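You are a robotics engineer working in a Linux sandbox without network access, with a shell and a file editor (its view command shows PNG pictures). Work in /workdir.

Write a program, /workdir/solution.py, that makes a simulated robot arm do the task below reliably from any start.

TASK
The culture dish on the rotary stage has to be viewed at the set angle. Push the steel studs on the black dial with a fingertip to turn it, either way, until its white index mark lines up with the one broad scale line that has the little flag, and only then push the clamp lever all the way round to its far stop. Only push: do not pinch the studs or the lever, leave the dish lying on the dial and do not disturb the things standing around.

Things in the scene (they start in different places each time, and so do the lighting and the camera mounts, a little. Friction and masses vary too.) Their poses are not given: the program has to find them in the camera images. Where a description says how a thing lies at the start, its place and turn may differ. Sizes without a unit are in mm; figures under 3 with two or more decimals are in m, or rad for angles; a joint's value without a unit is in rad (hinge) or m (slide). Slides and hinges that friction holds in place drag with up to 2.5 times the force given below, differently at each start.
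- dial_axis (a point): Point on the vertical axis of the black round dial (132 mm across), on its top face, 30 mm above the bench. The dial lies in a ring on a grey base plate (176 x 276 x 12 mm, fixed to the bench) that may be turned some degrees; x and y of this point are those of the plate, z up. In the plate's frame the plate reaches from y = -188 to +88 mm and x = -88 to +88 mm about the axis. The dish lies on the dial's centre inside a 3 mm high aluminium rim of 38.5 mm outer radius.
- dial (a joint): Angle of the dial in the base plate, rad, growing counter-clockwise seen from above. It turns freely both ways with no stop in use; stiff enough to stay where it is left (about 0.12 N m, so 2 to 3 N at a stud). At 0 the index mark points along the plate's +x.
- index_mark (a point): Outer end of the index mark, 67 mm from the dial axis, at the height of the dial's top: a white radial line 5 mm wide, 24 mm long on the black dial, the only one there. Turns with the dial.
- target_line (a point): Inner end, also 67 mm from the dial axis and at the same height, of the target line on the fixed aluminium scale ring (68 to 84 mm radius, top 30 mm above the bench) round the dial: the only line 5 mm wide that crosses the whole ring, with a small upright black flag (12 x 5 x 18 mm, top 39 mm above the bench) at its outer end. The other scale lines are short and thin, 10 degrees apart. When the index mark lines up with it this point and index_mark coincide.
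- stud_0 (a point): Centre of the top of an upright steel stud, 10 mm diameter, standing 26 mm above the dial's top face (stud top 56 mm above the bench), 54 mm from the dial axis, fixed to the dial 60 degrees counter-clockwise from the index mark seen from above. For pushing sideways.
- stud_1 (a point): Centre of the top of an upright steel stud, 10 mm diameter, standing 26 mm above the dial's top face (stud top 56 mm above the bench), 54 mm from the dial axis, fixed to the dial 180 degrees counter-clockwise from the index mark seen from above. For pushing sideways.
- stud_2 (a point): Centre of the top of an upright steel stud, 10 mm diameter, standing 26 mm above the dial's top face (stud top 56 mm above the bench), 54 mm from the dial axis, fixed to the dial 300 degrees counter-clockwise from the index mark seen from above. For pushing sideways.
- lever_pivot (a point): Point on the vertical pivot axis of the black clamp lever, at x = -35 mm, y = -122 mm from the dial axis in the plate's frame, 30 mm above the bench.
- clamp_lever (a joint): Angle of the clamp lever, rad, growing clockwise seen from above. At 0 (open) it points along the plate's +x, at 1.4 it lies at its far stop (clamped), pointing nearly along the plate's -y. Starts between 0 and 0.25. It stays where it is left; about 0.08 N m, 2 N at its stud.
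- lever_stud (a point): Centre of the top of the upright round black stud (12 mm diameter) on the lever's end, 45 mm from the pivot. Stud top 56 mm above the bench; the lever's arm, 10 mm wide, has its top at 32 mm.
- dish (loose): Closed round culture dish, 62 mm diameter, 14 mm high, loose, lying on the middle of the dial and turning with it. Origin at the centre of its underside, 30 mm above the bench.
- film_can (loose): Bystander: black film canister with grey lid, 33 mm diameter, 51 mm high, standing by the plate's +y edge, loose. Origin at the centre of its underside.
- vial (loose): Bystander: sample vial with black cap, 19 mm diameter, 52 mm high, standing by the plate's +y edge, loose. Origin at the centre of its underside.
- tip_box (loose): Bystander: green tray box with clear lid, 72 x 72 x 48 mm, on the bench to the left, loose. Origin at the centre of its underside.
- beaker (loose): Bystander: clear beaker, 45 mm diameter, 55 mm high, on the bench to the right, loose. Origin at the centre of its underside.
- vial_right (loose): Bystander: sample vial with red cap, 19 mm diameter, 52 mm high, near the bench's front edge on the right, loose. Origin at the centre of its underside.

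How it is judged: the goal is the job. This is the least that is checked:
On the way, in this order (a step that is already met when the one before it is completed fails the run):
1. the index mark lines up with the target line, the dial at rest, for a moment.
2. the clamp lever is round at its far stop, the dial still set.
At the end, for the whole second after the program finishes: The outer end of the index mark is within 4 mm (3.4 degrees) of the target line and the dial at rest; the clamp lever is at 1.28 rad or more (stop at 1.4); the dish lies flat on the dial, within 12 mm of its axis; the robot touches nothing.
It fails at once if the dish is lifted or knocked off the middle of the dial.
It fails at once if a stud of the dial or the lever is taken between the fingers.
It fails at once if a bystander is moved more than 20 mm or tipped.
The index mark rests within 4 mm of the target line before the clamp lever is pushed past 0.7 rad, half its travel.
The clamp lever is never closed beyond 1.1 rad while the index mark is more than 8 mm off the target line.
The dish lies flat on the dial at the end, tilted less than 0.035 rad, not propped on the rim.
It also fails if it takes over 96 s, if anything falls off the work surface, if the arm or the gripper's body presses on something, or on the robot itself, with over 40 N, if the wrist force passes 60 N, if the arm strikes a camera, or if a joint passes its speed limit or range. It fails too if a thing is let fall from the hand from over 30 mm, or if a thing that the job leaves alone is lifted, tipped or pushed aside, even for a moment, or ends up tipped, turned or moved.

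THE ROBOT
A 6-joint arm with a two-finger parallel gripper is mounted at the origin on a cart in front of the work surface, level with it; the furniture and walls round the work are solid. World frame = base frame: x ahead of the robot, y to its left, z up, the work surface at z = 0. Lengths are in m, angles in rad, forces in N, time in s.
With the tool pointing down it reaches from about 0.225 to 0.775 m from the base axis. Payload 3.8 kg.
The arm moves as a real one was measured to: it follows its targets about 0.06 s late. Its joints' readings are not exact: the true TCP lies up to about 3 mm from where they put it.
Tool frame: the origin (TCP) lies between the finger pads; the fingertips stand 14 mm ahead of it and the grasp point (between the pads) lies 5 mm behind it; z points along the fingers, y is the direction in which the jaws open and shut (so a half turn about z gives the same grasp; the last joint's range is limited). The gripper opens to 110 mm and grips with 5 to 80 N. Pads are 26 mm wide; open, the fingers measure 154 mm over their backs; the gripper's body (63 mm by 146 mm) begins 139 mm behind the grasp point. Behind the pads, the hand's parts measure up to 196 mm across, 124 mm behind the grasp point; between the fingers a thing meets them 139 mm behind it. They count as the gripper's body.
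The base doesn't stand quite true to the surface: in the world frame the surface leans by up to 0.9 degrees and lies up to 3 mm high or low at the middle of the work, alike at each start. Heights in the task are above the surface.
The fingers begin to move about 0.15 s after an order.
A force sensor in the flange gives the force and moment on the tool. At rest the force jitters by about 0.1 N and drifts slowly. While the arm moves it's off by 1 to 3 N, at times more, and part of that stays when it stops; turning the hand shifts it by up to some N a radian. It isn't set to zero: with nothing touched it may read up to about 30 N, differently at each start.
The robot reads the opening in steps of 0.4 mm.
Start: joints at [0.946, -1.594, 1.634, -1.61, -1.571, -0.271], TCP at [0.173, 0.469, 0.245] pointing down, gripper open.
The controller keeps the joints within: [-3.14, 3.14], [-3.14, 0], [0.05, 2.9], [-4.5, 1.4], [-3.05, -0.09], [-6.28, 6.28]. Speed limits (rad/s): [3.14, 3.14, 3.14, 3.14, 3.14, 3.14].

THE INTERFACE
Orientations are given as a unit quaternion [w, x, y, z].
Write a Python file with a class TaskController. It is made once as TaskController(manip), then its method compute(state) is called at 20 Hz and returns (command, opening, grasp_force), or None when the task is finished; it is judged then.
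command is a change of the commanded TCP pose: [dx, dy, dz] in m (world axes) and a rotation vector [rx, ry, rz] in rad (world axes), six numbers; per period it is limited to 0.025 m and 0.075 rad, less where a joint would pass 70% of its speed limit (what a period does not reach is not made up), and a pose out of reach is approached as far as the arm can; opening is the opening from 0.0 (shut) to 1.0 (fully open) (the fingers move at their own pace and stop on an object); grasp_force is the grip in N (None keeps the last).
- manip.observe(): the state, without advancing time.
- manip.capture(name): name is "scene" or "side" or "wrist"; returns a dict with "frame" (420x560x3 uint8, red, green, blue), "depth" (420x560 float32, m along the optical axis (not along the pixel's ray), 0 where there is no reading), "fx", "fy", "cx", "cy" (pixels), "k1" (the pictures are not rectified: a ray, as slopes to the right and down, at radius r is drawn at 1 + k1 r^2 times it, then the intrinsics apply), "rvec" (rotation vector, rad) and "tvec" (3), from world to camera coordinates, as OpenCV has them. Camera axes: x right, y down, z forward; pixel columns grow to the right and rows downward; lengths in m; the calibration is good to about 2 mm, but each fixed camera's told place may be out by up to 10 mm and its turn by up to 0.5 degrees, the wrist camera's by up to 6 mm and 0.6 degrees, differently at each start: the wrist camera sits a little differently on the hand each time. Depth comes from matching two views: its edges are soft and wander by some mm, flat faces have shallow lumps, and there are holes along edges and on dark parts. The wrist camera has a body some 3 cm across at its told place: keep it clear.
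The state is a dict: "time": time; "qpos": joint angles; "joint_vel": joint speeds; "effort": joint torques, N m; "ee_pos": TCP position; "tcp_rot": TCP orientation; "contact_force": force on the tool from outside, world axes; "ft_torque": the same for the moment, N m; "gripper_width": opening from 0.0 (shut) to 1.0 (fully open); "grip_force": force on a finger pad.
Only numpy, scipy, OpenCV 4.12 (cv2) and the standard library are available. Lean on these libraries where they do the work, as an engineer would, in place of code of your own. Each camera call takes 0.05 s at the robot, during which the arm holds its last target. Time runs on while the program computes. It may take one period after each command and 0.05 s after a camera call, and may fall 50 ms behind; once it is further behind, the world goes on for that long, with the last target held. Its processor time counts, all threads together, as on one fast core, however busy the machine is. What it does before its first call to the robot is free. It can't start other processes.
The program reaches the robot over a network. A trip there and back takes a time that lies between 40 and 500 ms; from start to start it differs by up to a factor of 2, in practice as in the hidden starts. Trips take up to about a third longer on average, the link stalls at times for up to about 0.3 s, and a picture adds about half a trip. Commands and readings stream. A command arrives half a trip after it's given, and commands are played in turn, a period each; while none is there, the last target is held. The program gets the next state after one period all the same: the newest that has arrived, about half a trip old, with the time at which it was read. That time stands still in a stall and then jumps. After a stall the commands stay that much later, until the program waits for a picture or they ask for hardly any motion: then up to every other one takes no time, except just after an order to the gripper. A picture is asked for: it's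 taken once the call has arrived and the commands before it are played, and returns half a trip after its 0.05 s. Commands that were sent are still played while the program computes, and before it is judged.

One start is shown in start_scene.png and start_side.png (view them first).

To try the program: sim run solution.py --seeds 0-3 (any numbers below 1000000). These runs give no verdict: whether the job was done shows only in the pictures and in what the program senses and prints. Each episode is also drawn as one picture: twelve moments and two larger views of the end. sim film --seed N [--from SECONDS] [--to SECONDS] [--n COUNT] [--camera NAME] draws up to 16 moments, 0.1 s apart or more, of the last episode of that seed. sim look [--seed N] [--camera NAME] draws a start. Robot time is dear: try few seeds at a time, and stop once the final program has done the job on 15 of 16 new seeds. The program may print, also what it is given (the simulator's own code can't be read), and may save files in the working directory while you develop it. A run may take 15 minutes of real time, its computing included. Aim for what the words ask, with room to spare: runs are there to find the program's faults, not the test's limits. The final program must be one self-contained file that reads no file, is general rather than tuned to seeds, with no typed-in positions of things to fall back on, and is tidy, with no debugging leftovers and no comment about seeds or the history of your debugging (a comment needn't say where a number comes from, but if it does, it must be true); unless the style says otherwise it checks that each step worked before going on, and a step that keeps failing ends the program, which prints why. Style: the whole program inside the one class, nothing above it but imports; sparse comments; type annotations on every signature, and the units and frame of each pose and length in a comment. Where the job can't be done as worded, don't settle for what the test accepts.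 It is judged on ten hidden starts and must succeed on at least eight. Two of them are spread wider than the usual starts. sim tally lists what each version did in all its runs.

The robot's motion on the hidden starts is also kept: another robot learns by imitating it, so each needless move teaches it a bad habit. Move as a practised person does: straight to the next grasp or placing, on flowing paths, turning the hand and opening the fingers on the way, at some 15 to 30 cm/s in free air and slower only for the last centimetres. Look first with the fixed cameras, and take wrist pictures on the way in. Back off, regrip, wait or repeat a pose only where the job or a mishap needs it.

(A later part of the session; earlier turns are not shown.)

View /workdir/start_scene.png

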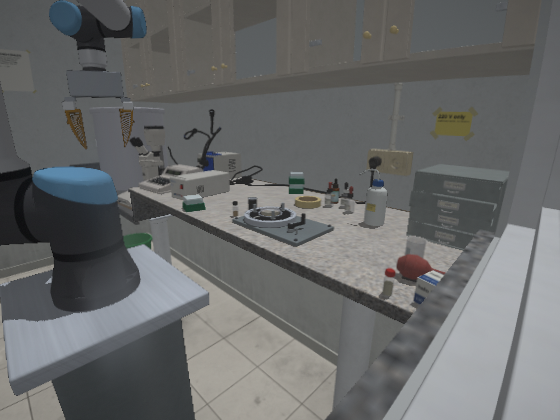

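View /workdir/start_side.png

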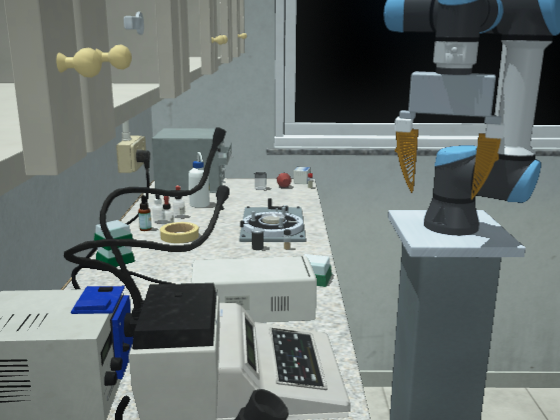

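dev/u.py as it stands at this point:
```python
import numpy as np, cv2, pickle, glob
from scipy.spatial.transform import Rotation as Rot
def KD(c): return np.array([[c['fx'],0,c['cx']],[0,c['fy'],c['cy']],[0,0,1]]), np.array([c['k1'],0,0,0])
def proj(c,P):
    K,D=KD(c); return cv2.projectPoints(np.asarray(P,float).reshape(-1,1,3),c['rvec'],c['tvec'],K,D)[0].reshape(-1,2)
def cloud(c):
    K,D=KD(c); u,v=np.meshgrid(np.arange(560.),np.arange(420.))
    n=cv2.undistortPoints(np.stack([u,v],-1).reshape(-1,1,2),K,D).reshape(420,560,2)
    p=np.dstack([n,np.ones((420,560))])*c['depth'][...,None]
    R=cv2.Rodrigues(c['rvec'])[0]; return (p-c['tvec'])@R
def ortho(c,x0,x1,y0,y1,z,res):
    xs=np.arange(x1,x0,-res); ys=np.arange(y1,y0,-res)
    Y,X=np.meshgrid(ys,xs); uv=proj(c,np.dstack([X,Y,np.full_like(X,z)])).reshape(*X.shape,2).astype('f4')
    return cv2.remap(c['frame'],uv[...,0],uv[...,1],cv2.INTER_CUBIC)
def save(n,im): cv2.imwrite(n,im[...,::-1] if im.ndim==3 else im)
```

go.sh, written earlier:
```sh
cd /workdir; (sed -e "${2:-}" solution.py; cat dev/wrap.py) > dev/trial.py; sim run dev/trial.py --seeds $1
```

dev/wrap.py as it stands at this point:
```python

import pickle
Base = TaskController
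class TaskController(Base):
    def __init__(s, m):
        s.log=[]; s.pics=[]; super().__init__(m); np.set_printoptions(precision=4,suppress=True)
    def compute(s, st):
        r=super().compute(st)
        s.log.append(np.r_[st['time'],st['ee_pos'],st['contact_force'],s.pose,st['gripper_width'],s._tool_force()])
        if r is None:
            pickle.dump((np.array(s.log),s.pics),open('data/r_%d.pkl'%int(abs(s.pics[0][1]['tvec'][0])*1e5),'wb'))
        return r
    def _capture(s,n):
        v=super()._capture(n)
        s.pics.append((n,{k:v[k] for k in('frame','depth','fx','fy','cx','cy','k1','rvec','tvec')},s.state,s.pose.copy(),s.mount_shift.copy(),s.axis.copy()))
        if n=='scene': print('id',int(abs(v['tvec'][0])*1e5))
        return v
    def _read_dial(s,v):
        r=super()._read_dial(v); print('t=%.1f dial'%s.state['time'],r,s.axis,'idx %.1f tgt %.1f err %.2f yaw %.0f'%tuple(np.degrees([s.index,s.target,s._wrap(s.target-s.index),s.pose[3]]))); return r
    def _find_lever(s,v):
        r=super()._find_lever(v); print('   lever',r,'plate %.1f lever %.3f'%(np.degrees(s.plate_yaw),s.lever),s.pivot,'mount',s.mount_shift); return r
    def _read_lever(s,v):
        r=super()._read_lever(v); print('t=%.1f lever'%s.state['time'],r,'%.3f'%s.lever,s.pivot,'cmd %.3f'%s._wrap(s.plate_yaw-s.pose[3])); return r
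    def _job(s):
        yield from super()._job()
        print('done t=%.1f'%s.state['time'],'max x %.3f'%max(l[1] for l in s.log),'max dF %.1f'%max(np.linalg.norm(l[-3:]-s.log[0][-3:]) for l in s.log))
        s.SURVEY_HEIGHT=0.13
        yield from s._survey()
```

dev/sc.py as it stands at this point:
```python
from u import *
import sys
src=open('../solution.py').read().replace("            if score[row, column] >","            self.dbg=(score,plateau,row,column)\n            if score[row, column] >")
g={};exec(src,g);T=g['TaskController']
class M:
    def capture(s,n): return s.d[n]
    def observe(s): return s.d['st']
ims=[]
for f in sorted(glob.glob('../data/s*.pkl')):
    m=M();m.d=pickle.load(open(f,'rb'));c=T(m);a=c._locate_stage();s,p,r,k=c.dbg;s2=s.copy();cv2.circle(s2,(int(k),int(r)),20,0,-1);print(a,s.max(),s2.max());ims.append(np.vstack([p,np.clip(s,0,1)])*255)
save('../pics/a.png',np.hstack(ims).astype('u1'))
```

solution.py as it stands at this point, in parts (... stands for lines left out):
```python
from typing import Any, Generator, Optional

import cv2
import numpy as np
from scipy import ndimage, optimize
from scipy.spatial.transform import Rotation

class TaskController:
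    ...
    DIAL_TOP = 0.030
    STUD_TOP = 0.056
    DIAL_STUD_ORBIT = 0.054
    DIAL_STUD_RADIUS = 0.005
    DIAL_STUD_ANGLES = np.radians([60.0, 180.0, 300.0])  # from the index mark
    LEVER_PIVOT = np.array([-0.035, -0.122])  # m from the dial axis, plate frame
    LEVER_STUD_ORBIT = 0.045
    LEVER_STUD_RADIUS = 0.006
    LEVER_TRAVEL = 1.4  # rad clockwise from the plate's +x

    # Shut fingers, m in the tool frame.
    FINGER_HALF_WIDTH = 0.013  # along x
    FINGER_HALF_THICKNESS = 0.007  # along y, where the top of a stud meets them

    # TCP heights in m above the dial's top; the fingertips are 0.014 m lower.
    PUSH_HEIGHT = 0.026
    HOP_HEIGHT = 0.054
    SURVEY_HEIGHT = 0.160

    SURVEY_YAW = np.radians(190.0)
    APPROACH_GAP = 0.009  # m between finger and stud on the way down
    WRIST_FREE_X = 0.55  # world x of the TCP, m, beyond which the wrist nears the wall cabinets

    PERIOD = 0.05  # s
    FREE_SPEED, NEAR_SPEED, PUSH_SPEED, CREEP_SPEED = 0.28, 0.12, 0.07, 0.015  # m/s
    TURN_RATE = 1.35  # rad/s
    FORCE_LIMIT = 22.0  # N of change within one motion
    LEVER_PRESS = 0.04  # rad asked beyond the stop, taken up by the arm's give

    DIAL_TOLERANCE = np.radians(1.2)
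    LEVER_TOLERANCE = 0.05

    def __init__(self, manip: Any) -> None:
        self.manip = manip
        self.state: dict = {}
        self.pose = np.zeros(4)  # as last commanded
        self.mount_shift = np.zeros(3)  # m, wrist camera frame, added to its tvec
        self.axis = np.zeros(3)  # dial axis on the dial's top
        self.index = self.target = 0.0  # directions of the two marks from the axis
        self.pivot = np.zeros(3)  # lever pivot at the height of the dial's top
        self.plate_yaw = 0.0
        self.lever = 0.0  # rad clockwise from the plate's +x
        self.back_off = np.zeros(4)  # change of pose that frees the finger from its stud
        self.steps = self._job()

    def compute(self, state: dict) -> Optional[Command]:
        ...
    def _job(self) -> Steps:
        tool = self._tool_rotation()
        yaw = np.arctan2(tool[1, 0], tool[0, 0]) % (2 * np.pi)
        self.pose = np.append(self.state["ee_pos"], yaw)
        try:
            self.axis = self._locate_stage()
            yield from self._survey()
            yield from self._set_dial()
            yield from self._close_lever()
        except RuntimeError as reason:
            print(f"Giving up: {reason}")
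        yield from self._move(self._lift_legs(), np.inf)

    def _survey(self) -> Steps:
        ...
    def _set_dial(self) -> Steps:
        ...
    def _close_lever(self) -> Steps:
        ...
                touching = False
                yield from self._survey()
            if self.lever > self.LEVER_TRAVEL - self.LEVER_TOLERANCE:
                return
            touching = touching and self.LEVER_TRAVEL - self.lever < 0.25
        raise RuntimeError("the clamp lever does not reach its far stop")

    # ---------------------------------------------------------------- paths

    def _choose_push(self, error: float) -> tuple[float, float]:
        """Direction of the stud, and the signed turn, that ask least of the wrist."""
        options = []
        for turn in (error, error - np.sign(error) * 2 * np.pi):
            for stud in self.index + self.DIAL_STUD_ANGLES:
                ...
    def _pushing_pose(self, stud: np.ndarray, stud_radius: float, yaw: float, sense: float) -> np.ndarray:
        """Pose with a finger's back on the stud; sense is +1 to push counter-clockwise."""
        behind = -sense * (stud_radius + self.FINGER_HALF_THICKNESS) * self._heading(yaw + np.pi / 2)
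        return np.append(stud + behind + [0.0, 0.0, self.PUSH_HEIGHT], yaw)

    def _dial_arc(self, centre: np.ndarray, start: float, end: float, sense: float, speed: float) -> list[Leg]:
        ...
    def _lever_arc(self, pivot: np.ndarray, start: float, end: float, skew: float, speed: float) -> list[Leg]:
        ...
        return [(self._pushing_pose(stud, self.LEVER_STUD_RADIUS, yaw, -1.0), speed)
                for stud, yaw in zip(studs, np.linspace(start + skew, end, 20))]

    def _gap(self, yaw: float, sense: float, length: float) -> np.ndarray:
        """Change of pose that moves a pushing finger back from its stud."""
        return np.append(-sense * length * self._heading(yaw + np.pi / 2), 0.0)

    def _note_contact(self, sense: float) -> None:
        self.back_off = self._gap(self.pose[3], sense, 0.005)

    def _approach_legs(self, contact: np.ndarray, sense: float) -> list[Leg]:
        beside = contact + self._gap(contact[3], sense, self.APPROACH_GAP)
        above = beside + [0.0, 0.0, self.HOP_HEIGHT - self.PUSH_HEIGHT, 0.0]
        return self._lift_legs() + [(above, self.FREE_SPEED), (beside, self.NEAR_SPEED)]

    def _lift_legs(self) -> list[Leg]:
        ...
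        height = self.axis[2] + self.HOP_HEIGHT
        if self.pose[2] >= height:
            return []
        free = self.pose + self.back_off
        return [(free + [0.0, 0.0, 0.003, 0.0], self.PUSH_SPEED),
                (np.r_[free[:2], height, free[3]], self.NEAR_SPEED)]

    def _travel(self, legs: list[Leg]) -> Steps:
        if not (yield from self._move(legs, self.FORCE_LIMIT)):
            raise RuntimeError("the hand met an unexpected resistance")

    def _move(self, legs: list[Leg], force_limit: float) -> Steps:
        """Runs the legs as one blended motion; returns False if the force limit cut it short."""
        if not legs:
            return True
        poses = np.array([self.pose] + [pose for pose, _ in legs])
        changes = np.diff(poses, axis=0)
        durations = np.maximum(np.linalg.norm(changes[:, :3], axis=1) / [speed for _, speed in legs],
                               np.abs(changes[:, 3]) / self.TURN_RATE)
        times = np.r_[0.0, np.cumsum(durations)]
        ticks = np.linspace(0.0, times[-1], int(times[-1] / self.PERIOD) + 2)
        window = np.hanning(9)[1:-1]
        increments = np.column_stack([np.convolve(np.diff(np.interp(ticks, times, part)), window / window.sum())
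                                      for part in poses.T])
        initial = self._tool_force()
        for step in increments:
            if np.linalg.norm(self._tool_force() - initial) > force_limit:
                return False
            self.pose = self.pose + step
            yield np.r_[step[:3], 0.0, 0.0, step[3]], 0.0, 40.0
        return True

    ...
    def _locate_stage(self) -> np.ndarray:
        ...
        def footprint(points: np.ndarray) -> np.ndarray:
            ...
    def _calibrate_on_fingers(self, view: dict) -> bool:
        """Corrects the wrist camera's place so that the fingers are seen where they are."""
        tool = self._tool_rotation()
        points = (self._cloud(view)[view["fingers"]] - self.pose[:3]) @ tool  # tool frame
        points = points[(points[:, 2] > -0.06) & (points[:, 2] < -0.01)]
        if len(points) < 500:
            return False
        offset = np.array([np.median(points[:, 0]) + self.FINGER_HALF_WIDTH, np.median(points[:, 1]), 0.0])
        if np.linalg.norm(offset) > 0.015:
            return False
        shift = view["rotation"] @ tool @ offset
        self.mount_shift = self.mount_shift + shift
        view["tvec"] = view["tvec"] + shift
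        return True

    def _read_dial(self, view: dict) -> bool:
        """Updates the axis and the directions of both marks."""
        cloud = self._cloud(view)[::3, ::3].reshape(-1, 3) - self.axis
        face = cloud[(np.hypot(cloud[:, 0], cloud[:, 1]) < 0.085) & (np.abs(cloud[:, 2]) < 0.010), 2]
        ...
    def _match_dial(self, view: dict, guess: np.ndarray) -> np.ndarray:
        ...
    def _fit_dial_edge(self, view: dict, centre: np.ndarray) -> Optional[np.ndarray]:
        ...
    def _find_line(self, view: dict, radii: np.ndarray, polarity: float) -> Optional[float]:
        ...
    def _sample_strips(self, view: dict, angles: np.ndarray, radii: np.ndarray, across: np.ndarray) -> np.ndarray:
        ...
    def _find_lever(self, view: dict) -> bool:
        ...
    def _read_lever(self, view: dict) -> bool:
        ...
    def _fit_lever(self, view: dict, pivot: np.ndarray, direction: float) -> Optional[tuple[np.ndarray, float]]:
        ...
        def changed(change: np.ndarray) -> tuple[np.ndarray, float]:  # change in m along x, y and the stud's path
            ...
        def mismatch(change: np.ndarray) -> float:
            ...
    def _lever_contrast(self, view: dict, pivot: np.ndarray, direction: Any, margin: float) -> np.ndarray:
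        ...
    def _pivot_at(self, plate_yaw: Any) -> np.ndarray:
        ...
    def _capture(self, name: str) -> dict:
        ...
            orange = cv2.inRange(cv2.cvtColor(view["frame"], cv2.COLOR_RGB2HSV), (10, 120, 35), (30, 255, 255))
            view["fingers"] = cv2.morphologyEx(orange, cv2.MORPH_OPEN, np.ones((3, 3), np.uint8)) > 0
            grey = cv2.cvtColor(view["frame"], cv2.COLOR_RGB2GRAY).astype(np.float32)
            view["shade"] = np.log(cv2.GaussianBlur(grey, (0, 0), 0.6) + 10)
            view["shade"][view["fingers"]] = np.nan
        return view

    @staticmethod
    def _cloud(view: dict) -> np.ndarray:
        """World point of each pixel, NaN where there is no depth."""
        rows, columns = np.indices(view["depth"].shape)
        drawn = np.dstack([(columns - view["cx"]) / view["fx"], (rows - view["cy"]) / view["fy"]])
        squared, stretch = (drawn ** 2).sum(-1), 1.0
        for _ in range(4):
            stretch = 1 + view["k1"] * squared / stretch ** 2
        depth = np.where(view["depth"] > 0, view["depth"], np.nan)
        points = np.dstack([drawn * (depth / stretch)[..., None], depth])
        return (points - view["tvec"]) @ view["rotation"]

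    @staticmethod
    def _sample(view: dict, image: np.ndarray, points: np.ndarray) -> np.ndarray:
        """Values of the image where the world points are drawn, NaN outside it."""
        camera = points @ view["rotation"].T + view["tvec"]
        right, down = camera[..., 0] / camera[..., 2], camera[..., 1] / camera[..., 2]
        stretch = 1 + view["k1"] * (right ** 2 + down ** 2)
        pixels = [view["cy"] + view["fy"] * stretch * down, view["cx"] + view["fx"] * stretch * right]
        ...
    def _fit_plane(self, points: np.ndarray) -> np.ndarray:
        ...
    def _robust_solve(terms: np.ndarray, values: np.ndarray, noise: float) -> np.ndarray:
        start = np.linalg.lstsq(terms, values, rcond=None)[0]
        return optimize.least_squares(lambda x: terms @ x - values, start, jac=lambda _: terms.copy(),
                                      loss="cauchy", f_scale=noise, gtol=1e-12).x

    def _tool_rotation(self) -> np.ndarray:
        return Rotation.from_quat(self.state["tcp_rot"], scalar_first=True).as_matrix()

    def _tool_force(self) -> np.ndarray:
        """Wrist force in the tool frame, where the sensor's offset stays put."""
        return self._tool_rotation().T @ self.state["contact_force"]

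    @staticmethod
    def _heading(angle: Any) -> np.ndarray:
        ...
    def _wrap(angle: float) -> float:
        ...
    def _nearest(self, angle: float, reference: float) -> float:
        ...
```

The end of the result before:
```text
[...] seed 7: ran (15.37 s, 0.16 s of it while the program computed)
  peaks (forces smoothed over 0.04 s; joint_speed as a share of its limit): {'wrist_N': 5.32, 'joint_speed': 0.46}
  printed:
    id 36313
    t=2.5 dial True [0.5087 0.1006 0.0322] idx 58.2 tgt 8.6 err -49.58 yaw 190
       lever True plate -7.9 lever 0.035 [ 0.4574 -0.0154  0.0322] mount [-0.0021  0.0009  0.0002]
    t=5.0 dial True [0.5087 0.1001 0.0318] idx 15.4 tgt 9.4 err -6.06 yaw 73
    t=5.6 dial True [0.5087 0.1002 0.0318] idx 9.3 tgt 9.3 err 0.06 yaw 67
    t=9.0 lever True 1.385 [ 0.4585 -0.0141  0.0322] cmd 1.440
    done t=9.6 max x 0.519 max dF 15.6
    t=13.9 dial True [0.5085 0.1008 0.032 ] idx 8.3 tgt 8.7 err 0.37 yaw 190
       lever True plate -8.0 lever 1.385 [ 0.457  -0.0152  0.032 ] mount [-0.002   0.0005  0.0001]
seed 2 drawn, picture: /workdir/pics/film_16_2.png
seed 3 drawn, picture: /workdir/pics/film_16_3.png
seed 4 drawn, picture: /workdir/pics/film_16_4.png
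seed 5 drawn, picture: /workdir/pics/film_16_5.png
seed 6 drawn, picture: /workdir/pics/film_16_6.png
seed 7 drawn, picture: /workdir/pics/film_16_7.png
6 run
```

```bash
cd /workdir/dev; cat > an.py <<'E'
from u import *
import sys; sys.path.insert(0,'..')
from solution import TaskController as T
np.set_printoptions(precision=1,suppress=True,linewidth=150)
class M:
    def capture(s,n): return s.v
    def observe(s): return s.st
for f in sorted(glob.glob('../data/r_*.pkl')):
    L,pics=pickle.load(open(f,'rb'))
    if L.shape[1]>12:
        F=L[:,-3:];W=L[:,4:7]
        print(f,'F0',F[0],'win tool %.1f world %.1f'%(np.linalg.norm(F[8:]-F[:-8],axis=1).max(),np.linalg.norm(W[8:]-W[:-8],axis=1).max()))
        if '35738' in f: print(np.c_[L[::6,0],np.degrees(L[::6,10]),F[::6],W[::6]])
    for n,v,st,pose,ms,ax in pics[1:3]+pics[-1:]:
        m=M();m.v=dict(v);m.v['tvec']=v['tvec']-ms;m.st=st;c=T(m);c.pose=pose;c.axis=ax
        v=c._capture('wrist');tool=c._tool_rotation();P=(c._cloud(v)-pose[:3])@tool
        p=P[v['fingers']];p=p[(p[:,2]>-.06)&(p[:,2]<-.01)];x,y=np.median(p[:,:2],0)
        v2=dict(v);v2['depth']=np.ones_like(v['depth']);Q=(c._cloud(v2)[v['fingers']]-pose[:3])@tool;o=(-v['rotation'].T@v['tvec']-pose[:3])@tool
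        d=Q-o;Q=o+d*((x-o[0])/d[:,0])[:,None];Q=Q[abs(Q[:,1])<.04]
        ws=[np.ptp(Q[abs(Q[:,2]-z)<.001,1])/2 for z in(0,-.01,-.03)]
        c._read_dial(v)
        print('   x,y',np.array([x,y])*1e3,'tip %.1f'%(np.sort(Q[:,2])[-5]*1e3),'half',np.array(ws)*1e3,'dial z %.1f'%(c.axis[2]*1e3),'sum %.1f'%((c.axis[2]+np.sort(Q[:,2])[-5])*1e3))
E
python3 an.py
```

```text
../data/r_35437.pkl F0 [-0.8 -1.9 -0.4] win tool 9.3 world 9.3
   x,y [-11.8   0.6] tip 9.5 half [ 7.9 14.  22.7] dial z 28.4 sum 37.9
   x,y [-12.3   0.6] tip 13.0 half [ 8.9 15.1 22.9] dial z 29.9 sum 42.8
   x,y [-12.2   0.1] tip 11.2 half [ 7.6 13.7 22.7] dial z 28.5 sum 39.7
../data/r_35553.pkl F0 [-5.4  4.4 -0.6] win tool 11.9 world 11.7
   x,y [-11.6  -0.8] tip 8.1 half [ 6.6 12.  21.1] dial z 32.7 sum 40.8
   x,y [-11.8  -1.9] tip 9.9 half [ 7.3 13.  21.4] dial z 33.0 sum 43.0
   x,y [-12.   -1.3] tip 6.0 half [ 6.1 12.  21.1] dial z 32.7 sum 38.6
../data/r_35738.pkl F0 [ 5.  -3.1  1.3] win tool 9.2 world 9.0
[[  0.  249.7   5.   -3.1   1.3   1.   -5.7  -1.1]
 [  0.4 242.7   3.3  -1.2   0.6  -0.1  -3.5  -0.6]
 [  0.7 232.2   3.8  -3.5   1.1   0.9  -5.1  -1.1]
 [  1.  221.6   2.8  -4.3   0.6   1.3  -5.   -0.6]
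 [  1.3 211.1   0.7  -5.6   1.6   2.9  -4.8  -1.6]
 [  1.6 200.5  -1.3  -5.7   1.7   3.7  -4.4  -1.7]
 [  1.9 191.   -2.5  -7.2   1.4   4.4  -6.2  -1.4]
 [  2.5 192.2  -3.3  -7.1   0.9   4.4  -6.4  -0.9]
 [  2.8 213.   -2.3  -7.6  -0.3   4.6  -6.4   0.3]
 [  3.1 232.9   2.4  -6.5   0.6   2.6  -6.4  -0.6]
 [  3.4 235.4   3.9  -4.7   1.6   1.6  -5.9  -1.6]
 [  3.7 252.8   4.4   1.9  -2.8  -3.9  -2.7   2.8]
 [  4.  274.3   5.6   2.9  -2.2  -4.1  -4.8   2.2]
 [  4.3 295.9   4.3   7.   -2.9  -6.2  -5.4   3. ]
 [  4.6 317.4   3.3   9.9  -2.3  -6.8  -7.9   2.3]
 [  4.9 339.    0.6  13.6  -2.1  -7.8 -11.1   2.2]
 [  5.2 339.    1.9  14.5   1.3  -3.5 -14.2  -1.3]
 [  5.5 339.    3.   10.3   1.3  -0.9 -10.6  -1.3]
 [  5.8 327.5   3.2  10.3   0.9  -1.  -10.7  -0.9]
 [  6.1 304.6   4.9   7.4   1.4  -1.2  -8.8  -1.4]
 [  6.4 281.7   6.7   3.8   1.9  -0.5  -7.6  -1.9]
 [  6.7 258.8   7.1   0.7   0.7  -0.4  -7.1  -0.7]
 [  7.  235.8   5.   -4.    1.6   2.1  -6.1  -1.6]
 [  7.3 212.9   2.2  -6.    0.5   2.8  -5.7  -0.5]
 [  7.6 192.2  -1.1  -7.7   1.7   4.1  -6.6  -1.7]]
   x,y [-16.2  -0.8] tip 13.8 half [10.  15.2 23.9] dial z 26.4 sum 40.2
   x,y [-16.6  -1.4] tip 12.1 half [ 9.2 15.  24.2] dial z 26.1 sum 38.1
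   x,y [-16.6  -1.4] tip 12.1 half [ 9.2 15.  24.2] dial z 26.1 sum 38.1
   x,y [-8.7 -0.8] tip 10.0 half [ 7.9 13.4 22.6] dial z 30.4 sum 40.3
   x,y [-9.2 -1.5] tip 11.9 half [ 9.2 13.6 22.4] dial z 30.6 sum 42.5
   x,y [-9.  -1.3] tip 10.1 half [ 7.9 13.6 22.3] dial z 30.3 sum 40.4
../data/r_36276.pkl F0 [2.6 5.4 1.7] win tool 19.0 world 18.7
   x,y [-13.2  -0.6] tip 14.3 half [11.  16.3 23.3] dial z 23.1 sum 37.5
   x,y [-13.3   0.3] tip 16.4 half [11.5 17.5 24.9] dial z 23.6 sum 40.0
   x,y [-13.6  -1.3] tip 14.0 half [11.3 16.5 24.5] dial z 22.8 sum 36.8
../data/r_36287.pkl F0 [ 1.6 -0.2  6.7] win tool 13.2 world 13.2
   x,y [-7.1 -0.2] tip 13.4 half [10.  15.3 24.2] dial z 25.3 sum 38.7
   x,y [-7.6 -0.2] tip 17.1 half [11.1 16.2 24.1] dial z 26.5 sum 43.7
   x,y [-7.4 -0.7] tip 13.3 half [10.  15.1 24. ] dial z 25.2 sum 38.6
../data/r_36313.pkl F0 [ 3.9 -2.7 -0.4] win tool 6.5 world 6.6
   x,y [-12.1   2.1] tip 6.5 half [ 7.1 12.3 22. ] dial z 32.2 sum 38.7
   x,y [-12.4   1.5] tip 10.1 half [ 8.1 13.5 22.1] dial z 31.8 sum 41.9
   x,y [-12.5   2. ] tip 6.2 half [ 6.5 12.5 21.8] dial z 32.0 sum 38.2
   x,y [-9.4  4.7] tip 9.8 half [ 8.9 13.8 23. ] dial z 28.7 sum 38.5
   x,y [-9.9  4.8] tip 13.4 half [ 9.4 14.6 22.9] dial z 29.7 sum 43.1
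   x,y [-9.7  4.5] tip 11.6 half [ 8.9 13.9 23. ] dial z 28.6 sum 40.2
```

```bash
cd /workdir; python3 - <<'E'
s=open('solution.py').read()
def rep(a,b):
    global s
    assert s.count(a)==1,(a,s.count(a)); s=s.replace(a,b)
def blk(a,b,n):
    global s
    i=s.index(a);j=s.index(b,i); s=s[:i]+n+s[j:]
rep("from typing import","from collections import deque\nfrom typing import")
blk("    # Shut fingers, m","    # TCP heights",'''    # Shut fingers, a wedge: m in the tool frame.
    FINGER_SIDE_X = -0.012  # the side that faces the wrist camera
    FINGER_GAUGE_Z = np.linspace(-0.018, -0.002, 9)  # levels at which the outline is measured
    FINGER_GAUGE_Y = 0.014  # mean half thickness over those levels
    FINGER_TAPER = 0.45  # half thickness lost per length along z
    FINGER_CONTACT_Y = 0.0072  # half thickness where the top of a stud meets them

''')
rep("self.FINGER_HALF_THICKNESS","self.FINGER_CONTACT_Y")
blk("    FORCE_LIMIT =","    def __init__",'''    FORCE_JUMP = 22.0  # N within 0.4 s; the sensor's offset drifts too much for a fixed limit
    GRIP_FORCE = 20.0  # N, holds the fingers shut

    DIAL_LEAD = np.radians(0.5)  # a push aims this far short, since more is easily added
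    DIAL_TOLERANCE = np.radians(1.3)
    LEVER_PRESS = 0.035  # rad asked beyond the stop, taken up by the arm's give
    LEVER_TOLERANCE = 0.03  # rad
    PUSH_ON_LIMIT = 0.25  # rad; a larger shortfall means that the finger has lost the stud

''')
blk("        yield from self._move(self._lift_legs(), np.inf)","    # ---------------------------------------------------------------- paths",'''        yield from self._move(self._lift_legs(), guarded=False)

    def _survey(self) -> Steps:
        """Reads the dial and the lever from above."""
        yield from self._move(self._lift_legs(), guarded=False)
        for _ in range(3):
            place = self.axis[:2] + self.DIAL_STUD_ORBIT * self._heading(self.SURVEY_YAW)[:2]
            above = np.r_[place, self.axis[2] + self.SURVEY_HEIGHT, self.SURVEY_YAW]
            if not (yield from self._move([(above, self.FREE_SPEED)])):
                raise RuntimeError("the hand met something on its way over the stage")
            view = self._capture("wrist")
            if self._calibrate_on_fingers(view) and self._read_dial(view) and self._find_lever(view):
                return
        raise RuntimeError("the wrist camera cannot make out the fingers, the dial and the lever")

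    def _set_dial(self) -> Steps:
        """Pushes a stud round until the wrist camera shows the marks lined up."""
        touching, centre, end, sense = False, self.axis, 0.0, 0.0  # of the push under way
        pushes = 0
        while abs(error := self._wrap(self.target - self.index)) > self.DIAL_TOLERANCE:
            if (pushes := pushes + 1) > 6:
                raise RuntimeError("the index mark does not come to rest on the target line")
            if touching and 0 < sense * error < self.PUSH_ON_LIMIT:
                legs = self._dial_arc(centre, end, end + error, sense, self.CREEP_SPEED)
            else:
                start, turn = self._choose_push(error)
                centre, sense = self.axis, np.sign(turn)
                arc = self._dial_arc(centre, start, start + turn - sense * self.DIAL_LEAD, sense, self.PUSH_SPEED)
                legs = self._approach_legs(arc[0][0], sense) + arc
            touching = yield from self._push(legs, sense)
            end = self.pose[3]
            if not (touching and self._read_dial(self._capture("wrist"))):
                touching = False
                yield from self._survey()

    def _close_lever(self) -> Steps:
        """Sweeps the lever round and eases it onto its stop, until the camera shows it there."""
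        touching, pivot, end = False, self.pivot, 0.0  # of the push under way
        pushes = 0
        while (rest := self.LEVER_TRAVEL - self.lever) > self.LEVER_TOLERANCE:
            if (pushes := pushes + 1) > 4:
                raise RuntimeError("the clamp lever does not reach its far stop")
            if touching and rest < self.PUSH_ON_LIMIT:
                legs = self._lever_arc(pivot, end, end - rest - self.LEVER_PRESS, 0.0, self.CREEP_SPEED)
            else:
                pivot, start = self.pivot, self._nearest(self.plate_yaw - self.lever, self.pose[3])
                slow = start - max(0.0, rest - 0.05)
                skew = np.clip(self.pose[3] - start, -0.4, 0.4)
                sweep = self._lever_arc(pivot, start, slow, skew, self.PUSH_SPEED)
                creep = self._lever_arc(pivot, slow, start - rest - self.LEVER_PRESS, 0.0, self.CREEP_SPEED)
                legs = self._approach_legs(sweep[0][0], -1.0) + sweep + creep
            touching = yield from self._push(legs, -1.0)
            end = self.pose[3]
            if not (touching and self._read_lever(self._capture("wrist"))):
                touching = False
                yield from self._survey()
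                if abs(self._wrap(self.target - self.index)) > 2 * self.DIAL_TOLERANCE:
                    raise RuntimeError("the dial moved while the lever was being closed")

''')
blk("    def _note_contact","    def _approach_legs","")
blk("    def _travel","        if not legs:",'''    def _push(self, legs: list[Leg], sense: float) -> Steps:
        """A move that ends against a stud; notes the way back from it."""
        completed = yield from self._move(legs)
        self.back_off = self._gap(self.pose[3], sense, 0.005)
        return completed

    def _move(self, legs: list[Leg], guarded: bool = True) -> Steps:
        """Runs the legs as one blended motion; returns False if a jump in force cut it short."""
''')
blk("        initial = self._tool_force()","        return True",'''        forces = deque(maxlen=9)
        for step in increments:
            forces.append(np.array(self.state["contact_force"]))
            if guarded and np.linalg.norm(forces[-1] - forces[0]) > self.FORCE_JUMP:
                return False
            self.pose = self.pose + step
            yield np.r_[step[:3], 0.0, 0.0, step[3]], 0.0, self.GRIP_FORCE
''')
blk("    def _tool_force","    @staticmethod\n    def _heading","")
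blk("        points = (self._cloud(view)[view[\"fingers\"]]","        shift = view",'''        points = (self._cloud(view)[view["fingers"]] - self.pose[:3]) @ tool  # tool frame
        points = points[(points[:, 2] > -0.06) & (points[:, 2] < -0.01)]
        if len(points) < 500:
            return False
        side = np.median(points[:, 0])

        # The outline of that side gives its middle and, through the taper, its height.
        y, z = np.meshgrid(np.linspace(-0.03, 0.03, 301), self.FINGER_GAUGE_Z)
        gauge = self.pose[:3] + np.dstack([np.full_like(y, side), y, z]) @ tool.T
        covered = self._sample(view, view["fingers"].astype(np.float32), gauge)
        half_thickness = covered.mean() * np.ptp(y) / 2
        offset = np.array([side - self.FINGER_SIDE_X, (covered * y).sum() / covered.sum(),
                           (half_thickness - self.FINGER_GAUGE_Y) / self.FINGER_TAPER])
        if not np.linalg.norm(offset) < 0.015:
            return False
''')
open('solution.py','w').write(s)
s=open('dev/wrap.py').read()
s=s.replace("s._tool_force()]","st['contact_force']]").replace("'max dF %.1f'%max(np.linalg.norm(l[-3:]-s.log[0][-3:]) for l in s.log)","'max dF %.1f'%max(np.linalg.norm(l[-3:]-k[-3:]) for l,k in zip(s.log,s.log[8:]))")
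open('dev/wrap.py','w').write(s)
E
cd dev; cat > an2.py <<'E'
from u import *
import sys; sys.path.insert(0,'..')
from solution import TaskController as T
np.set_printoptions(precision=1,suppress=True,linewidth=150)
class M:
    def capture(s,n): return s.v
    def observe(s): return s.st
for f in sorted(glob.glob('../data/r_*.pkl')):
    L,pics=pickle.load(open(f,'rb'));print(f)
    for n,v,st,pose,ms,ax in pics[1:3]+pics[-1:]:
        m=M();m.v=dict(v);m.v['tvec']=v['tvec']-ms;m.st=st;c=T(m);c.pose=pose;c.axis=ax
        v=c._capture('wrist');r=c._calibrate_on_fingers(v),c._read_dial(v)
        print('  ',r,c._tool_rotation().T@v['rotation'].T@c.mount_shift*1e3,c.axis*1e3)
E
python3 an2.py
```

```text
../data/r_35437.pkl
   (True, True) [ 0.2  0.6 -0.6] [516.7 -38.8  27.8]
   (True, True) [-0.3  0.5  1.6] [516.6 -38.5  31.4]
   (True, True) [-0.2 -0.  -0.8] [516.3 -38.5  27.8]
../data/r_35553.pkl
   (True, True) [ 0.4 -1.3 -4.4] [493.7 -19.2  28.3]
   (True, True) [ 0.2 -2.6 -2.9] [495.1 -20.8  30.1]
   (True, True) [ 0.  -1.7 -4.9] [493.5 -18.9  28.2]
../data/r_35738.pkl
   (True, True) [-4.2 -1.2  3.1] [479.9  98.8  29.2]
   (True, True) [-4.6 -1.4  2.7] [479.4  98.9  28.8]
   (True, True) [-4.6 -1.4  2.7] [479.4  98.9  28.8]
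../data/r_35979.pkl
   (True, True) [ 3.3 -1.4 -1.1] [499.7   8.5  29.3]
   (True, True) [ 2.8 -2.   0.1] [501.5   5.5  30.7]
   (True, True) [ 3.  -1.8 -1.1] [499.6   8.7  29.2]
../data/r_36276.pkl
   (True, True) [-1.2  0.1  4.5] [517.   -9.8  27.2]
   (True, True) [-1.3  0.7  6.7] [518.2  -9.9  30.3]
   (True, True) [-1.6 -0.5  4.4] [516.6  -9.2  27.1]
../data/r_36287.pkl
   (True, True) [ 4.9 -0.8  2.6] [498.2  23.7  27.7]
   (True, True) [ 4.4 -0.4  5.6] [498.8  24.9  32.1]
   (True, True) [ 4.6 -1.4  2.6] [497.5  24.4  27.8]
../data/r_36313.pkl
   (True, True) [-0.1  2.  -3.8] [507.7 100.5  28.5]
   (True, True) [-0.4  0.7 -1.5] [510.5 100.8  30.3]
   (True, True) [-0.5  1.7 -4.1] [507.5 100.9  28.2]
../data/r_36710.pkl
   (True, True) [ 2.6  4.8 -0.1] [472.1  76.6  28.5]
   (True, True) [2.1 4.9 1.8] [473.7  77.3  31.4]
   (True, True) [2.3 4.2 0. ] [471.7  77.1  28.6]
```

```bash
cd /workdir; bash dev/go.sh 4-6;  bash dev/go.sh 8-10
```

```text
seed 4: ran (12.19 s, 0.2 s of it while the program computed)
  peaks (forces smoothed over 0.04 s; joint_speed as a share of its limit): {'wrist_N': 12.32, 'joint_speed': 0.51}
  printed:
    id 36276
    t=2.7 dial True [ 0.517  -0.0098  0.0272] idx 271.3 tgt 330.9 err 59.66 yaw 190
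       lever True plate -12.1 lever 0.122 [ 0.4572 -0.1217  0.0272] mount [-0.0001 -0.0022  0.0041]
    t=5.1 dial True [ 0.5176 -0.0098  0.0281] idx 329.5 tgt 330.8 err 1.34 yaw 270
    t=5.7 dial True [ 0.5176 -0.0098  0.0281] idx 330.9 tgt 330.9 err -0.04 yaw 272
    t=8.7 lever True 1.401 [ 0.458  -0.1221  0.0272] cmd 1.435
    done t=9.3 max x 0.515 max dF 12.6
    t=10.8 dial True [ 0.5167 -0.0093  0.0271] idx 331.0 tgt 330.9 err -0.07 yaw 190
       lever True plate -12.2 lever 1.393 [ 0.4567 -0.1211  0.0271] mount [ 0.0004 -0.0025  0.0039]
seed 5: ran (13.86 s, 0.17 s of it while the program computed)
  peaks (forces smoothed over 0.04 s; joint_speed as a share of its limit): {'wrist_N': 10.28, 'joint_speed': 0.53}
  printed:
    id 35738
    t=2.4 dial True [0.4799 0.0988 0.0292] idx 174.6 tgt 329.7 err 155.09 yaw 190
       lever True plate -6.6 lever 0.095 [ 0.4311 -0.0183  0.0292] mount [ 0.0012 -0.0048  0.002 ]
    t=6.1 dial True [0.4794 0.1    0.0301] idx 327.3 tgt 329.9 err 2.60 yaw 389
    t=6.7 dial True [0.4794 0.1    0.03  ] idx 330.0 tgt 329.9 err -0.03 yaw 392
    t=9.9 lever True 1.404 [ 0.4328 -0.0177  0.0292] cmd 1.435
    done t=10.5 max x 0.535 max dF 10.9
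    t=12.4 dial True [0.4794 0.0992 0.0287] idx 329.6 tgt 329.8 err 0.13 yaw 190
       lever True plate -6.7 lever 1.398 [ 0.4303 -0.0179  0.0287] mount [ 0.0017 -0.005   0.0015]
seed 6: ran (16.63 s, 0.18 s of it while the program computed)
  peaks (forces smoothed over 0.04 s; joint_speed as a share of its limit): {'wrist_N': 12.0, 'joint_speed': 0.45}
  printed:
    id 35553
    t=2.9 dial True [ 0.4937 -0.0192  0.0283] idx 157.9 tgt 347.2 err -170.70 yaw 190
       lever True plate -3.8 lever 0.214 [ 0.4508 -0.1386  0.0283] mount [ 0.0013  0.0014 -0.0042]
    t=6.6 dial True [ 0.4941 -0.02    0.0286] idx 349.7 tgt 347.7 err -1.97 yaw 48
    t=7.2 dial True [ 0.4941 -0.02    0.0287] idx 347.7 tgt 347.7 err 0.04 yaw 46
    t=10.3 lever True 1.399 [ 0.4522 -0.1393  0.0283] cmd 1.435
    done t=10.9 max x 0.522 max dF 12.9
    t=15.2 dial True [ 0.4934 -0.0189  0.0282] idx 346.9 tgt 347.2 err 0.30 yaw 190
       lever True plate -3.9 lever 1.397 [ 0.4502 -0.1382  0.0282] mount [ 0.0018  0.001  -0.0044]
seed 4 drawn, picture: /workdir/pics/film_19_4.png
seed 5 drawn, picture: /workdir/pics/film_19_5.png
seed 6 drawn, picture: /workdir/pics/film_19_6.png
3 run
seed 8: ran (14.31 s, 0.16 s of it while the program computed)
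  peaks (forces smoothed over 0.04 s; joint_speed as a share of its limit): {'wrist_N': 11.34, 'joint_speed': 0.44}
  printed:
    id 36759
    t=2.1 dial True [0.4894 0.1468 0.0298] idx 102.6 tgt 0.8 err -101.74 yaw 190
       lever True plate 7.7 lever 0.069 [0.4711 0.0212 0.0298] mount [-0.0019  0.0019 -0.0008]
    t=5.0 dial True [0.4885 0.1473 0.03  ] idx 1.0 tgt 1.4 err 0.40 yaw 61
    t=8.2 lever True 1.405 [0.473  0.0227 0.0298] cmd 1.435
    done t=8.8 max x 0.514 max dF 11.4
    t=12.9 dial True [0.4889 0.1471 0.0296] idx 0.0 tgt 0.8 err 0.82 yaw 190
       lever True plate 7.7 lever 1.398 [0.4706 0.0215 0.0296] mount [-0.0017  0.0016 -0.001 ]
seed 9: stopped at 5.48 s: the program stopped with an error, or used up its computing time (5.48 s)
  peaks (forces smoothed over 0.04 s; joint_speed as a share of its limit): {'wrist_N': 2.92, 'joint_speed': 0.26}
  printed:
    Traceback (most recent call last):
      File "/workdir/dev/trial.py", line 477, in compute
        r=super().compute(st)
      File "/workdir/dev/trial.py", line 77, in compute
        return next(self.steps, None)
      File "/workdir/dev/trial.py", line 497, in _job
        yield from s._survey()
      File "/workdir/dev/trial.py", line 105, in _survey
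        raise RuntimeError("the wrist camera cannot make out the fingers, the dial and the lever")
    RuntimeError: the wrist camera cannot make out the fingers, the dial and the lever
    id 34988
    Giving up: the wrist camera cannot make out the fingers, the dial and the lever
    done t=3.8 max x 0.424 max dF 11.1
seed 10: ran (12.53 s, 0.22 s of it while the program computed)
  peaks (forces smoothed over 0.04 s; joint_speed as a share of its limit): {'wrist_N': 9.05, 'joint_speed': 0.49}
  printed:
    id 36201
    t=3.0 dial True [ 0.5018 -0.0784  0.0282] idx 257.0 tgt 7.6 err 110.56 yaw 190
       lever True plate -10.1 lever 0.134 [ 0.4458 -0.1924  0.0282] mount [-0.0043  0.0023  0.0049]
    t=6.0 dial True [ 0.5017 -0.0786  0.0293] idx 6.2 tgt 7.1 err 0.91 yaw 307
    t=8.5 lever True 1.405 [ 0.4466 -0.1929  0.0282] cmd 1.435
    done t=9.2 max x 0.524 max dF 9.2
    t=11.1 dial True [ 0.5015 -0.078   0.028 ] idx 6.9 tgt 7.6 err 0.69 yaw 190
       lever True plate -10.3 lever 1.400 [ 0.4453 -0.1918  0.028 ] mount [-0.0036  0.0021  0.0046]
seed 8 drawn, picture: /workdir/pics/film_22_8.png
seed 9 drawn, picture: /workdir/pics/film_22_9.png
seed 10 drawn, picture: /workdir/pics/film_22_10.png
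3 run
```

```bash
cd /workdir; python3 - <<'E'
s=open('dev/wrap.py').read()
s=s.replace("        yield from s._survey()\n","        try: yield from s._survey()\n        except RuntimeError as e: print('final look failed',e)\n")
open('dev/wrap.py','w').write(s)
E
bash dev/go.sh 9; cd dev; cat > v5.py <<'E'
from u import *
L,pics=pickle.load(open('../data/r_34988.pkl','rb'))
v=pics[1][1];hsv=cv2.cvtColor(v['frame'],cv2.COLOR_RGB2HSV)
o=cv2.inRange(hsv,(10,120,35),(30,255,255))
m=cv2.applyColorMap(np.clip((v['depth']-.1)/.35*255,0,255).astype('u1'),cv2.COLORMAP_JET)[...,::-1].copy(); m[v['depth']==0]=0
save('../pics/a.png',np.hstack([v['frame'],np.dstack([o]*3),m]));print(hsv[270,300],pics[1][2]['gripper_width'],pics[1][2]['time'],L[::4,[0,11]])
E
python3 v5.py
```

View /workdir/pics/a.png

```text
seed 9: ran (6.77 s)
  peaks (forces smoothed over 0.04 s; joint_speed as a share of its limit): {'wrist_N': 2.92, 'joint_speed': 0.26}
  printed:
    id 34988
    Giving up: the wrist camera cannot make out the fingers, the dial and the lever
    done t=3.8 max x 0.424 max dF 11.1
    final look failed the wrist camera cannot make out the fingers, the dial and the lever
seed 9 drawn, picture: /workdir/pics/film_23_9.png
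1 run
[ 19 174 139] 0.0033755656108597288 2.7583 [[0.00000000e+00 9.99167421e-01]
 [3.16700000e-01 9.99167421e-01]
 [5.25000000e-01 4.96208145e-01]
 [7.25000000e-01 1.68778281e-02]
 [9.25000000e-01 3.37556561e-03]
 [1.11670000e+00 3.37556561e-03]
 [1.32500000e+00 3.37556561e-03]
 [1.52500000e+00 3.37556561e-03]
 [1.72500000e+00 3.37556561e-03]
 [1.91670000e+00 3.37556561e-03]
 [2.12500000e+00 3.37556561e-03]
 [2.32500000e+00 3.37556561e-03]
 [2.51670000e+00 3.37556561e-03]
 [2.90830000e+00 3.37556561e-03]
 [3.10830000e+00 3.37556561e-03]
 [3.46670000e+00 3.37556561e-03]
 [3.83330000e+00 3.37556561e-03]
 [4.02500000e+00 3.37556561e-03]
 [4.23330000e+00 3.37556561e-03]
 [4.60830000e+00 3.37556561e-03]
 [4.97500000e+00 3.37556561e-03]
 [5.17500000e+00 3.37556561e-03]]
```

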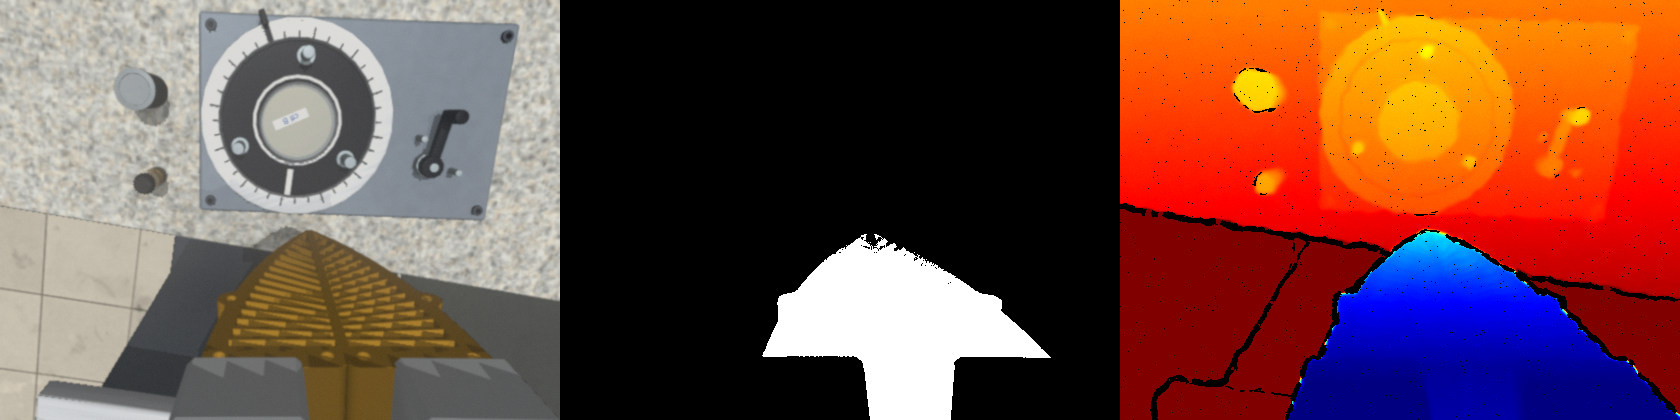

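```bash
cd /workdir/dev; cat > v6.py <<'E'
from u import *
rows=[]
for f in sorted(glob.glob('../data/r_*.pkl')):
    L,pics=pickle.load(open(f,'rb'));fr=pics[1][1]['frame'][220:290,235:375]
    F=fr.astype('f4');w=F[...,0]-F[...,2];s=w/(F[...,0]+1)
    g=lambda a:np.dstack([np.clip(a,0,255).astype('u1')]*3)
    rows.append(cv2.resize(np.hstack([fr,g(w*3),g(s*300)]),None,fx=2,fy=2,interpolation=0))
    print(f,w[30,::4].astype(int).tolist(),'\n    ',(s[30,::4]*100).astype(int).tolist())
if len(rows)%2: rows.append(rows[0]*0)
h=len(rows)//2
save('../pics/a.png',np.hstack([np.vstack(rows[:h]),np.vstack(rows[h:])]))
E
python3 v6.py
```

View /workdir/pics/a.png

```text
../data/r_34988.pkl [-4, -4, -3, -2, 0, 1, -1, 3, 5, 7, 27, 45, 50, 74, 55, 52, 68, 76, 66, 49, 48, 46, 69, 70, 66, 42, 55, 66, 46, 44, 18, 8, 10, 9, 10] 
     [-5, -5, -4, -2, 0, 1, -1, 3, 4, 5, 24, 46, 50, 57, 50, 51, 56, 59, 54, 50, 50, 47, 55, 56, 54, 45, 50, 54, 46, 44, 12, 4, 5, 4, 5]
../data/r_35437.pkl [3, 4, 4, 5, 4, 3, 10, 9, 3, 36, 59, 62, 65, 66, 62, 63, 65, 63, 67, 62, 63, 63, 61, 66, 62, 62, 60, 61, 33, 9, 8, 9, 7, 7, 9] 
     [3, 3, 3, 4, 3, 2, 9, 7, 2, 37, 62, 66, 67, 68, 62, 63, 67, 66, 72, 66, 69, 66, 62, 68, 64, 65, 62, 65, 24, 4, 3, 4, 3, 3, 4]
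../data/r_35553.pkl [9, 5, 4, 9, 5, 5, 11, 5, 4, 9, 7, 40, 53, 67, 83, 89, 73, 58, 58, 52, 59, 62, 60, 77, 71, 57, 51, 56, 24, 8, 8, 8, 8, 8, 4] 
     [7, 3, 3, 6, 4, 4, 8, 4, 3, 7, 6, 48, 64, 73, 70, 73, 73, 72, 75, 65, 73, 71, 73, 73, 72, 67, 68, 71, 20, 4, 4, 4, 4, 4, 1]
../data/r_35738.pkl [-5, -7, -3, 0, 7, 9, 22, 49, 45, 54, 71, 68, 63, 68, 72, 71, 64, 55, 62, 61, 48, 56, 59, 59, 62, 70, 69, 70, 65, 61, 71, 54, 48, 48, 5] 
     [-7, -11, -5, 0, 8, 8, 22, 66, 62, 62, 69, 71, 70, 69, 72, 70, 68, 62, 68, 74, 64, 69, 63, 68, 69, 69, 68, 70, 71, 69, 69, 68, 63, 66, 4]
../data/r_35979.pkl [5, 2, 2, 4, 11, 10, 6, 9, 3, 1, 0, 8, 35, 57, 59, 61, 58, 60, 57, 55, 55, 60, 55, 55, 57, 56, 20, -8, -9, -9, -8, -8, -9, -10, -9] 
     [3, 1, 1, 2, 6, 6, 3, 5, 1, 0, 0, 5, 33, 65, 68, 67, 65, 65, 66, 60, 62, 66, 60, 61, 62, 64, 23, -10, -11, -11, -10, -10, -11, -12, -11]
../data/r_36201.pkl [10, 10, 10, 9, 9, 13, 10, 19, 37, 66, 71, 82, 80, 73, 73, 72, 69, 68, 75, 71, 74, 73, 68, 68, 39, -4, -10, -10, -9, -10, -8, -10, -11, -10, -10] 
     [7, 7, 7, 6, 6, 9, 8, 10, 25, 66, 69, 73, 74, 70, 70, 72, 68, 67, 71, 68, 69, 66, 68, 68, 37, -3, -7, -7, -6, -7, -5, -7, -8, -7, -7]
../data/r_36276.pkl [5, 12, 12, 13, 11, 7, 7, 28, 35, 37, 56, 54, 48, 50, 54, 56, 53, 49, 44, 45, 50, 53, 57, 57, 59, 49, 58, 56, 44, 42, 41, 4, -16, -17, -18] 
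     [2, 5, 6, 6, 6, 5, 5, 32, 44, 46, 60, 56, 55, 56, 59, 62, 63, 61, 61, 61, 58, 64, 62, 61, 64, 59, 61, 57, 57, 57, 53, 3, -11, -12, -13]
../data/r_36287.pkl [19, 13, 13, 13, 15, 22, 14, 11, 22, 9, 5, 8, 34, 58, 60, 57, 57, 87, 57, 55, 53, 54, 52, 71, 60, 18, -14, -17, -16, -16, -19, -16, -16, -17, -18] 
     [9, 7, 6, 6, 7, 10, 7, 5, 10, 4, 2, 4, 31, 62, 68, 67, 67, 71, 63, 63, 67, 64, 61, 68, 69, 19, -11, -12, -11, -11, -13, -11, -11, -12, -12]
../data/r_36313.pkl [8, 6, 6, 8, 4, 3, 7, 11, 11, 46, 50, 60, 50, 45, 59, 57, 45, 47, 43, 49, 51, 62, 50, 46, 48, 52, 47, 22, 8, 9, 6, 6, 7, -8, -13] 
     [8, 6, 6, 8, 4, 3, 7, 10, 11, 66, 68, 80, 72, 60, 77, 71, 63, 67, 64, 70, 66, 74, 65, 64, 67, 69, 66, 21, 5, 5, 3, 4, 4, -6, -10]
../data/r_36710.pkl [-4, -6, -5, -3, 2, 7, 9, 12, 24, 63, 77, 89, 81, 62, 59, 60, 64, 70, 56, 57, 70, 75, 56, 55, 31, 25, 29, 24, 27, 31, 30, 22, 26, 22, 20] 
     [-6, -7, -6, -3, 2, 7, 8, 9, 20, 62, 64, 67, 68, 59, 57, 57, 61, 60, 53, 54, 59, 60, 53, 50, 19, 11, 13, 11, 12, 14, 13, 10, 12, 11, 10]
../data/r_36759.pkl [18, 21, 21, 24, 22, 20, 21, 21, 21, 30, 57, 57, 66, 70, 65, 64, 63, 55, 61, 58, 61, 64, 68, 61, 53, 49, 26, 18, 25, 16, 17, 12, 18, 15, 16] 
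     [9, 10, 9, 10, 10, 9, 10, 10, 9, 24, 73, 67, 70, 72, 73, 73, 76, 67, 76, 65, 68, 76, 70, 75, 64, 59, 29, 15, 17, 12, 11, 8, 12, 10, 10]
```

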